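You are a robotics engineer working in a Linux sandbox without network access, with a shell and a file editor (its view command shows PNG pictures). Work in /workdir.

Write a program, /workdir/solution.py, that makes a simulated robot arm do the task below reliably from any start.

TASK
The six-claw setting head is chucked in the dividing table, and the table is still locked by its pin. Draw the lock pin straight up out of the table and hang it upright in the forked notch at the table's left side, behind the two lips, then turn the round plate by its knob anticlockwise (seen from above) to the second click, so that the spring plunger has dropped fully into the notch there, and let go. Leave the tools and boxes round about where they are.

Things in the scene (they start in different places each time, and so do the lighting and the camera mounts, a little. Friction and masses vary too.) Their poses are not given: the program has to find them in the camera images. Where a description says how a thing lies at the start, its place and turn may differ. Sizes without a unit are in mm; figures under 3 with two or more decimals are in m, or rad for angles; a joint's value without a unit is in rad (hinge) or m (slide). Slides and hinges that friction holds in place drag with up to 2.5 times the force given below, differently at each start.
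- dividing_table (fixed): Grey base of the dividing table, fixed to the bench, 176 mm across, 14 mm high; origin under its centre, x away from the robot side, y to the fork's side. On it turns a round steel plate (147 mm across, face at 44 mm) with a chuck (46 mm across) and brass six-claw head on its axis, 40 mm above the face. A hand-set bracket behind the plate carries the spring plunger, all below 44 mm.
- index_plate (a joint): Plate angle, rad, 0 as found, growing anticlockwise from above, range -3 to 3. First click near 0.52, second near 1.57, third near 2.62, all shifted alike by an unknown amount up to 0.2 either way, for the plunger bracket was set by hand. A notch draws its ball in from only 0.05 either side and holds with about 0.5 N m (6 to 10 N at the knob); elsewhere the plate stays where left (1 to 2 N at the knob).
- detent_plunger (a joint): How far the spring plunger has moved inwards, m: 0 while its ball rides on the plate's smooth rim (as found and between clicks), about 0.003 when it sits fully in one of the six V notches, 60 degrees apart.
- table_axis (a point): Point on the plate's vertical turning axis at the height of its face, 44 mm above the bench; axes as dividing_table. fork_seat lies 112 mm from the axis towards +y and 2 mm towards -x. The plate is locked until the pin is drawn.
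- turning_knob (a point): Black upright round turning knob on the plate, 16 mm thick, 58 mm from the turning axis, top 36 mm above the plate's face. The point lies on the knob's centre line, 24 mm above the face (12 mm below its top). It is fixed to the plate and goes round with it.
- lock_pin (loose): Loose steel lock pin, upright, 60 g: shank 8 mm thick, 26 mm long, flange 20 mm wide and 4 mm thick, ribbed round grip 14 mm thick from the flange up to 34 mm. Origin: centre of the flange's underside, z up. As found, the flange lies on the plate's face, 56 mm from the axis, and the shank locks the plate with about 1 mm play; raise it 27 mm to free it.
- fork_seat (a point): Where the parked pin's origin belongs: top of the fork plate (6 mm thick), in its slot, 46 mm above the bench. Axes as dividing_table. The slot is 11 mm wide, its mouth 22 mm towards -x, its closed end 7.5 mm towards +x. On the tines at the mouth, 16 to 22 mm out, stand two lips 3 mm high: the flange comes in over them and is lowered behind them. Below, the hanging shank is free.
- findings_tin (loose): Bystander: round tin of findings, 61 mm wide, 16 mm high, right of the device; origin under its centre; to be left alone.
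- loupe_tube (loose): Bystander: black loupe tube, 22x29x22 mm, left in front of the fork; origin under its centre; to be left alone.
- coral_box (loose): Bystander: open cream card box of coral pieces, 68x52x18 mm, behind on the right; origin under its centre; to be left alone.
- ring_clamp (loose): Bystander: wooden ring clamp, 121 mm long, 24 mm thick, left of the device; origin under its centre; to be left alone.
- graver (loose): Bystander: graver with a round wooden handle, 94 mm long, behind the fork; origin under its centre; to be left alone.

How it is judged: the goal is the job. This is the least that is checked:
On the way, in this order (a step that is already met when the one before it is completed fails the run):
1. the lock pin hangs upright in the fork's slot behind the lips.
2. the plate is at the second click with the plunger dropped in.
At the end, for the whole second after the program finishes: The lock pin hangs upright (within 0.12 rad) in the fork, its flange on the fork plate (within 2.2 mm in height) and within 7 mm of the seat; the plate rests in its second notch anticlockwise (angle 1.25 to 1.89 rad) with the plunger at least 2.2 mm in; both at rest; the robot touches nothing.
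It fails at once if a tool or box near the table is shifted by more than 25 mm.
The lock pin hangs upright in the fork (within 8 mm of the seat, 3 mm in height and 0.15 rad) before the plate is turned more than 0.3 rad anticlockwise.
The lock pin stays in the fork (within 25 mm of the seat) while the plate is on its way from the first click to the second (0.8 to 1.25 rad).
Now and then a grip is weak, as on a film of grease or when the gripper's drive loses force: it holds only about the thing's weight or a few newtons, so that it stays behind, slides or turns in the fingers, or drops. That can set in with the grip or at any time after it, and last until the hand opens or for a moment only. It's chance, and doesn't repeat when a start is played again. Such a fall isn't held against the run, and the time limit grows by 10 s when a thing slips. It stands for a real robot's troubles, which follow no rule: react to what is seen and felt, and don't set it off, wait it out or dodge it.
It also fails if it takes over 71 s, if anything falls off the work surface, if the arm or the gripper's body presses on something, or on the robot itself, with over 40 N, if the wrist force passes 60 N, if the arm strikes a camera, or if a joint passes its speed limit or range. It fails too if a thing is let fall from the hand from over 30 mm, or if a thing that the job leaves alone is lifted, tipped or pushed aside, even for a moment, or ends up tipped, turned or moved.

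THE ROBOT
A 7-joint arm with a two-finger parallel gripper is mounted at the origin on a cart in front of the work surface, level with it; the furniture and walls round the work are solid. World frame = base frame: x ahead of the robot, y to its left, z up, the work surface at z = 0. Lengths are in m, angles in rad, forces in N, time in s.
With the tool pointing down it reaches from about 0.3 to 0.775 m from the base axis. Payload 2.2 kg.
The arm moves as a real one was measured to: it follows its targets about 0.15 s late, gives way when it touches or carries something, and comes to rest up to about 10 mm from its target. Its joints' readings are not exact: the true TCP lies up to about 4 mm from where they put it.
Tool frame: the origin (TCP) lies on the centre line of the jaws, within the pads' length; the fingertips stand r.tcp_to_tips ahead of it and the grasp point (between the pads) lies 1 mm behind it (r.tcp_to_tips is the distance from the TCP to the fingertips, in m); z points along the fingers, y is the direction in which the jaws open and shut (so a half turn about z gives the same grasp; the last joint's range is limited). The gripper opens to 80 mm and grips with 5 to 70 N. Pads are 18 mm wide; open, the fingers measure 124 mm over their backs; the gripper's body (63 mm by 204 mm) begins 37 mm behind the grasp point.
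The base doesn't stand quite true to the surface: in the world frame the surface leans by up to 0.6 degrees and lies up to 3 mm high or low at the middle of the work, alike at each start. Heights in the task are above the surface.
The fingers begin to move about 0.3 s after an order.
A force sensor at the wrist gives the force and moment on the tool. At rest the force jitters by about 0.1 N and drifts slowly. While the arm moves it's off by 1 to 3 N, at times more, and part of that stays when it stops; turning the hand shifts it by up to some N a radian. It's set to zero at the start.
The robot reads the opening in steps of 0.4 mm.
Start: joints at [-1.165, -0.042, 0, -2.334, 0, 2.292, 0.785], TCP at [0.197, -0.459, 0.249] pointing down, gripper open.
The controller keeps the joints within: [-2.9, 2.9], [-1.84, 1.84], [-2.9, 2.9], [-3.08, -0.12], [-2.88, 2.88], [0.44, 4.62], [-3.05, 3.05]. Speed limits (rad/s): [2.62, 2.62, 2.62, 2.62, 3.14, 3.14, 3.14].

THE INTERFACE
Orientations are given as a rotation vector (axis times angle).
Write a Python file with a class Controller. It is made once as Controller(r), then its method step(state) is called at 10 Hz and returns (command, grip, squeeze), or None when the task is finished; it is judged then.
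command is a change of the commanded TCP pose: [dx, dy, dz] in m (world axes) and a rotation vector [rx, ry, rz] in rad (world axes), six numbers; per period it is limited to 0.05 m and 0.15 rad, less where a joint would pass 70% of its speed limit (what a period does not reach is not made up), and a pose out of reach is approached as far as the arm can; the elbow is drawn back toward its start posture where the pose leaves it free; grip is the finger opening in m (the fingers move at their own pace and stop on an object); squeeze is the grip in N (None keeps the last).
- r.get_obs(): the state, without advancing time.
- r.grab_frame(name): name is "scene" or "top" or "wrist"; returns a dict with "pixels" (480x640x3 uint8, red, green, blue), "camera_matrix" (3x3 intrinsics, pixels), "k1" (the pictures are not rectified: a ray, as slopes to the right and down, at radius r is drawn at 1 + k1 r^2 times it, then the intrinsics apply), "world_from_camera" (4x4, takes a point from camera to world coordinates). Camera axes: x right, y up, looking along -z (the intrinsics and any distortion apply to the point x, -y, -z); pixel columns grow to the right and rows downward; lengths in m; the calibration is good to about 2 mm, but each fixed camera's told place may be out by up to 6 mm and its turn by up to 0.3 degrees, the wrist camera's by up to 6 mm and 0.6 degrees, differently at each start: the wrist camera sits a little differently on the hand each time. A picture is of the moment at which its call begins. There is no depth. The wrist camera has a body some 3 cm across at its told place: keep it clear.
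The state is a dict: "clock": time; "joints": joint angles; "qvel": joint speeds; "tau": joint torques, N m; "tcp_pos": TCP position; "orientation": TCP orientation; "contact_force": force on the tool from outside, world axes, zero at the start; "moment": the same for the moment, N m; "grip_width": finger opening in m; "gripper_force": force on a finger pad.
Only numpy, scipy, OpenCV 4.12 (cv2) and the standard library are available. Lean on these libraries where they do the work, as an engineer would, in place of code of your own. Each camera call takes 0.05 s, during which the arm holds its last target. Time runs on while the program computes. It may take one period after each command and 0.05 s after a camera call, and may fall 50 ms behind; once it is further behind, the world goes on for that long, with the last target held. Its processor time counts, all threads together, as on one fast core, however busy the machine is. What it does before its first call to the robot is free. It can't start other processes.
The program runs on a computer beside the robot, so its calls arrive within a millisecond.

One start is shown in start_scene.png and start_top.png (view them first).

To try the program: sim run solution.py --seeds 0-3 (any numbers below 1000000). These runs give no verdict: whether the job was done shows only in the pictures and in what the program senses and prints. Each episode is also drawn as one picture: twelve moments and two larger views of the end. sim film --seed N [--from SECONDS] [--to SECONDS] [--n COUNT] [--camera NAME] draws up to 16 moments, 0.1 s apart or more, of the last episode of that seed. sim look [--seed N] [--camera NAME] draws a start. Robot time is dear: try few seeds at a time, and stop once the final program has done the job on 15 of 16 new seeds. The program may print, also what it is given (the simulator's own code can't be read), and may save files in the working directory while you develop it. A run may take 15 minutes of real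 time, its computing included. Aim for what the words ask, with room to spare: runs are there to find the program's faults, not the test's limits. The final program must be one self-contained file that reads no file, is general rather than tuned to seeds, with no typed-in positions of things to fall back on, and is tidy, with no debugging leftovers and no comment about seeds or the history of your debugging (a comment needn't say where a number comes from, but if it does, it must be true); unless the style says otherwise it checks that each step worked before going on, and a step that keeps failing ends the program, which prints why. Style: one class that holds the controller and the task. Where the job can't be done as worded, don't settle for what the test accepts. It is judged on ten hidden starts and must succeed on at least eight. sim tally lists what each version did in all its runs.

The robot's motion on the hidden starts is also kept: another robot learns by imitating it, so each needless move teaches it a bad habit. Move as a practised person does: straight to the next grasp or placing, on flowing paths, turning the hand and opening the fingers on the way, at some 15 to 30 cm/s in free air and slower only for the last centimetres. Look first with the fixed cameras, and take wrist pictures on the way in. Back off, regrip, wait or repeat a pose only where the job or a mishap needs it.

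View /workdir/start_scene.png

View /workdir/start_top.png

```bash
cd /workdir; ls -la; sim --help; nproc; python3 -c "import cv2, scipy; print(cv2.__version__, scipy.__version__)"; python3 -c "import matplotlib"
```

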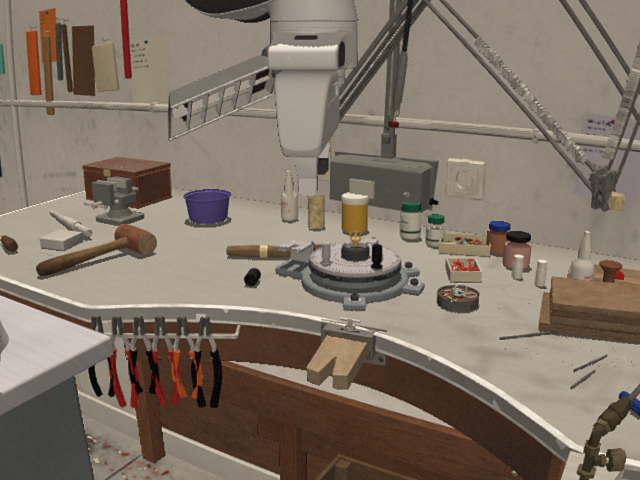

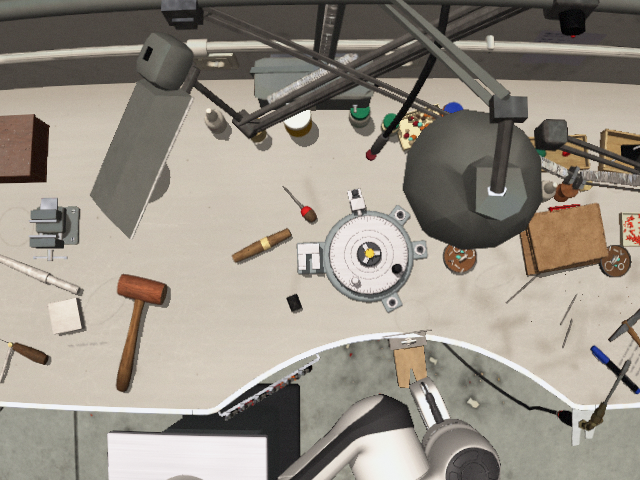

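```text
total 1012
drwxr-xr-x  3 agent agent   4096 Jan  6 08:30 .
drwxr-xr-x 23 root  root    4096 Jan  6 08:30 ..
drwxr-xr-x  2 agent agent   4096 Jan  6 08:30 pics
-rw-r--r--  1 agent agent 511948 Jan  1  1970 start_scene.png
-rw-r--r--  1 agent agent 508808 Jan  1  1970 start_top.png
usage: sim [-h] {run,look,film,tally} ...

positional arguments:
  {run,look,film,tally}

options:
  -h, --help            show this help message and exit
4
4.12.0 1.16.1
Traceback (most recent call last):
  File "<string>", line 1, in <module>
    import matplotlib
ModuleNotFoundError: No module named 'matplotlib'
```

```bash
cd /workdir; sim run --help; sim look --help; sim film --help; mkdir -p d; cat > probe.py <<'E'
import numpy as np, cv2, pickle, os, time
class Controller:
    def __init__(s,r):
        s.r=r
    def step(s,st):
        r=s.r
        d={n:r.grab_frame(n) for n in("scene","top","wrist")}
        d['st']=st
        k=len([f for f in os.listdir('/workdir/d') if f.startswith('p')])
        pickle.dump(d,open(f'/workdir/d/p{k}.pkl','wb'))
        np.set_printoptions(precision=4,suppress=True)
        if k==0:
            print(st, r.tcp_to_tips, [a for a in dir(r) if a[0]!='_'])
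        for n in("scene","top","wrist"):
            print(n,d[n]['camera_matrix'].ravel(),d[n]['k1'],d[n]['world_from_camera'])
        return None
E
sim run probe.py --seeds 0-5; ls pics d
```

```text
usage: sim run [-h] [--seeds SEEDS] [--film] program

positional arguments:
  program

options:
  -h, --help     show this help message and exit
  --seeds SEEDS
  --film
usage: sim look [-h] [--seed SEED] [--camera CAMERA]

options:
  -h, --help       show this help message and exit
  --seed SEED
  --camera CAMERA
usage: sim film [-h] [--seed SEED] [--from START] [--to STOP] [--n N]
                [--camera CAMERA]

options:
  -h, --help       show this help message and exit
  --seed SEED
  --from START
  --to STOP
  --n N
  --camera CAMERA
seed 0: ran (1.45 s)
  peaks (forces smoothed over 0.04 s; joint_speed as a share of its limit): {'wrist_N': 0.06, 'joint_speed': 0.0}
  printed:
    scene [642.7103   0.     313.3066   0.     642.7103 239.0778   0.       0.
       1.    ] -0.21505279025186227 [[ 0.514   0.2619 -0.8168 -0.3618]
     [-0.8572  0.1222 -0.5002 -0.8169]
     [-0.0312  0.9573  0.2873  0.3688]
     [ 0.      0.      0.      1.    ]]
    top [733.6817   0.     325.4235   0.     733.6817 247.2259   0.       0.
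       1.    ] -0.24530913002810237 [[ 0.0027  0.997  -0.0776  0.4132]
     [-1.      0.0025 -0.0031 -0.2657]
     [-0.0029  0.0776  0.997   1.3815]
     [ 0.      0.      0.      1.    ]]
    wrist [341.6208   0.     315.4567   0.     341.6208 241.9407   0.       0.
       1.    ] -0.021190571416865707 [[-0.9192  0.3671  0.1426  0.2261]
     [-0.3938 -0.8562 -0.3343 -0.5318]
     [-0.0007 -0.3635  0.9316  0.3323]
     [ 0.      0.      0.      1.    ]]
seed 1: ran (1.45 s)
  peaks (forces smoothed over 0.04 s; joint_speed as a share of its limit): {'wrist_N': 0.06, 'joint_speed': 0.0}
  printed:
    scene [642.7103   0.     313.3066   0.     642.7103 239.0778   0.       0.
       1.    ] -0.21505279025186227 [[ 0.5204  0.2484 -0.817  -0.3456]
     [-0.8539  0.1467 -0.4993 -0.7985]
     [-0.0042  0.9575  0.2884  0.3716]
     [ 0.      0.      0.      1.    ]]
    top [733.6817   0.     325.4235   0.     733.6817 247.2259   0.       0.
       1.    ] -0.24530913002810237 [[-0.0193  0.9984 -0.0531  0.413 ]
     [-0.9998 -0.0192  0.002  -0.2764]
     [ 0.001   0.0531  0.9986  1.377 ]
     [ 0.      0.      0.      1.    ]]
    wrist [341.6208   0.     315.4567   0.     341.6208 241.9407   0.       0.
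       1.    ] -0.021190571416865707 [[-0.9192  0.3671  0.1426  0.2261]
     [-0.3938 -0.8562 -0.3343 -0.5318]
     [-0.0007 -0.3635  0.9316  0.3323]
     [ 0.      0.      0.      1.    ]]
seed 2: ran (1.45 s)
  peaks (forces smoothed over 0.04 s; joint_speed as a share of its limit): {'wrist_N': 0.06, 'joint_speed': 0.0}
  printed:
    scene [642.7103   0.     313.3066   0.     642.7103 239.0778   0.       0.
       1.    ] -0.21505279025186227 [[ 0.52    0.251  -0.8165 -0.3665]
     [-0.8542  0.1557 -0.4962 -0.8172]
     [ 0.0026  0.9554  0.2953  0.3773]
     [ 0.      0.      0.      1.    ]]
    top [733.6817   0.     325.4235   0.     733.6817 247.2259   0.       0.
       1.    ] -0.24530913002810237 [[-0.0294  0.9968 -0.075   0.399 ]
     [-0.9995 -0.03   -0.0074 -0.284 ]
     [-0.0096  0.0748  0.9972  1.4057]
     [ 0.      0.      0.      1.    ]]
    wrist [341.6208   0.     315.4567   0.     341.6208 241.9407   0.       0.
       1.    ] -0.021190571416865707 [[-0.9192  0.3671  0.1426  0.2261]
     [-0.3938 -0.8562 -0.3343 -0.5318]
     [-0.0007 -0.3635  0.9316  0.3324]
     [ 0.      0.      0.      1.    ]]
seed 3: ran (1.45 s)
  peaks (forces smoothed over 0.04 s; joint_speed as a share of its limit): {'wrist_N': 0.06, 'joint_speed': 0.0}
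  printed:
    {'clock': 0.0, 'joints': array([-1.1651, -0.0426,  0.0001, -2.3373,  0.    ,  2.2922,  0.7854]), 'qvel': array([ 0.0003,  0.0017, -0.0006, -0.0016, -0.0001, -0.0025,  0.0003]), 'tau': array([ -0.23  , -26.9578,  -0.2774,  21.3539,   0.4776,   2.4642,
             0.0413]), 'tcp_pos': array([ 0.1969, -0.4583,  0.2483]), 'orientation': array([-2.6224,  1.7275,  0.0032]), 'contact_force': array([0., 0., 0.]), 'moment': array([-0.0016, -0.0022, -0.0034]), 'gripper_force': 0.0, 'grip_width': 0.080514} 0.008 ['Unreachable', 'get_obs', 'grab_frame', 'tcp_to_tips']
    scene [642.7103   0.     313.3066   0.     642.7103 239.0778   0.       0.
       1.    ] -0.21505279025186227 [[ 0.5422  0.2283 -0.8086 -0.357 ]
     [-0.8398  0.177  -0.5132 -0.8055]
     [ 0.026   0.9574  0.2877  0.3817]
     [ 0.      0.      0.      1.    ]]
    top [733.6817   0.     325.4235   0.     733.6817 247.2259   0.       0.
       1.    ] -0.24530913002810237 [[-0.0125  0.9981 -0.0609  0.4143]
     [-0.9999 -0.0129 -0.007  -0.2844]
     [-0.0078  0.0608  0.9981  1.4008]
     [ 0.      0.      0.      1.    ]]
    wrist [341.6208   0.     315.4567   0.     341.6208 241.9407   0.       0.
       1.    ] -0.021190571416865707 [[-0.9192  0.3671  0.1426  0.2261]
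     [-0.3938 -0.8562 -0.3343 -0.5318]
     [-0.0007 -0.3635  0.9316  0.3323]
     [ 0.      0.      0.      1.    ]]
seed 4: ran (1.45 s)
  peaks (forces smoothed over 0.04 s; joint_speed as a share of its limit): {'wrist_N': 0.06, 'joint_speed': 0.0}
  printed:
    scene [642.7103   0.     313.3066   0.     642.7103 239.0778   0.       0.
       1.    ] -0.21505279025186227 [[ 0.5141  0.2687 -0.8145 -0.3506]
     [-0.8577  0.1662 -0.4866 -0.7948]
     [ 0.0047  0.9488  0.316   0.3933]
     [ 0.      0.      0.      1.    ]]
    top [733.6817   0.     325.4235   0.     733.6817 247.2259   0.       0.
       1.    ] -0.24530913002810237 [[-0.0329  0.9963 -0.0797  0.4152]
     [-0.9995 -0.0327  0.0041 -0.2781]
     [ 0.0015  0.0798  0.9968  1.3736]
     [ 0.      0.      0.      1.    ]]
    wrist [341.6208   0.     315.4567   0.     341.6208 241.9407   0.       0.
       1.    ] -0.021190571416865707 [[-0.9192  0.3671  0.1426  0.2261]
     [-0.3938 -0.8562 -0.3343 -0.5318]
     [-0.0007 -0.3635  0.9316  0.3323]
     [ 0.      0.      0.      1.    ]]
seed 5: ran (1.45 s)
  peaks (forces smoothed over 0.04 s; joint_speed as a share of its limit): {'wrist_N': 0.06, 'joint_speed': 0.0}
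  printed:
    scene [642.7103   0.     313.3066   0.     642.7103 239.0778   0.       0.
       1.    ] -0.21505279025186227 [[ 0.5096  0.2353 -0.8276 -0.3549]
     [-0.8603  0.1249 -0.4942 -0.7892]
     [-0.0129  0.9639  0.266   0.3702]
     [ 0.      0.      0.      1.    ]]
    top [733.6817   0.     325.4235   0.     733.6817 247.2259   0.       0.
       1.    ] -0.24530913002810237 [[-0.0199  0.9961 -0.0857  0.3894]
     [-0.9998 -0.02   -0.0006 -0.2781]
     [-0.0023  0.0857  0.9963  1.4034]
     [ 0.      0.      0.      1.    ]]
    wrist [341.6208   0.     315.4567   0.     341.6208 241.9407   0.       0.
       1.    ] -0.021190571416865707 [[-0.9192  0.3671  0.1426  0.2261]
     [-0.3938 -0.8562 -0.3343 -0.5318]
     [-0.0007 -0.3635  0.9316  0.3324]
     [ 0.      0.      0.      1.    ]]
6 run
d:
p0.pkl
p1.pkl
p2.pkl
p3.pkl
p4.pkl
p5.pkl

pics:
```

```bash
cd /workdir; cat > u.py <<'E'
import numpy as np, cv2, pickle
from scipy.spatial.transform import Rotation as R
np.set_printoptions(precision=4,suppress=True,linewidth=150)
def proj(f,P):
    T=f['world_from_camera'];P=np.asarray(P,float)
    c=(P-T[:3,3])@T[:3,:3]
    a=np.stack([c[...,0]/-c[...,2],c[...,1]/c[...,2]],-1)
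    a=a*(1+f['k1']*(a**2).sum(-1,keepdims=True));K=f['camera_matrix']
    return a*[K[0,0],K[1,1]]+K[:2,2]
def back(f,uv,z):
    K=f['camera_matrix'];d=(np.asarray(uv,float)-K[:2,2])/[K[0,0],K[1,1]];a=d.copy()
    for _ in range(10):a=d/(1+f['k1']*(a**2).sum(-1,keepdims=True))
    T=f['world_from_camera'];v=np.stack([a[...,0],-a[...,1],-np.ones_like(a[...,0])],-1)@T[:3,:3].T
    return T[:3,3]+v*((z-T[2,3])/v[...,2])[...,None]
def ortho(f,c,z,half,res):
    g=np.arange(-half,half,res)
    X,Y=np.meshgrid(c[0]-g,c[1]-g,indexing='ij')
    uv=proj(f,np.stack([X,Y,X*0+z],-1)).astype('f4')
    return cv2.remap(f['pixels'],uv[...,0],uv[...,1],cv2.INTER_CUBIC)
def save(n,im): cv2.imwrite(n,im[...,::-1])
E
cat > a.py <<'E'
from u import *
D=[pickle.load(open(f'd/p{k}.pkl','rb')) for k in range(6)]
d=D[0];c=back(d['top'],(369,254),.044);print(c)
ims=[ortho(d['top'],c,.044,.2,.0008) for d in D]
save('o.png',np.vstack([np.hstack(ims[:3]),np.hstack(ims[3:])]))
ims=[]
for d in D:
    u,v=proj(d['scene'],c).astype(int);ims.append(cv2.resize(d['scene']['pixels'][v-60:v+60,u-125:u+125],None,fx=3,fy=3,interpolation=cv2.INTER_CUBIC))
save('s.png',np.vstack([np.hstack(ims[i:i+2]) for i in(0,2,4)]))
save('w.png',D[0]['wrist']['pixels'])
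st=d['st'];T=np.eye(4);T[:3,:3]=R.from_rotvec(st['orientation']).as_matrix();T[:3,3]=st['tcp_pos'];print(T);print(np.linalg.inv(T)@d['wrist']['world_from_camera'])
E
python3 a.py
```

View /workdir/o.png

View /workdir/s.png

View /workdir/w.png

```text
[ 0.4834 -0.3555  0.044 ]
[[ 0.3948 -0.9188 -0.0009  0.1969]
 [-0.9188 -0.3948  0.0022 -0.4583]
 [-0.0024  0.     -1.      0.2483]
 [ 0.      0.      0.      1.    ]]
[[-0.001   0.9325  0.3612  0.0788]
 [ 1.      0.0007  0.001   0.0021]
 [ 0.0007  0.3612 -0.9325 -0.0842]
 [ 0.      0.      0.      1.    ]]
```

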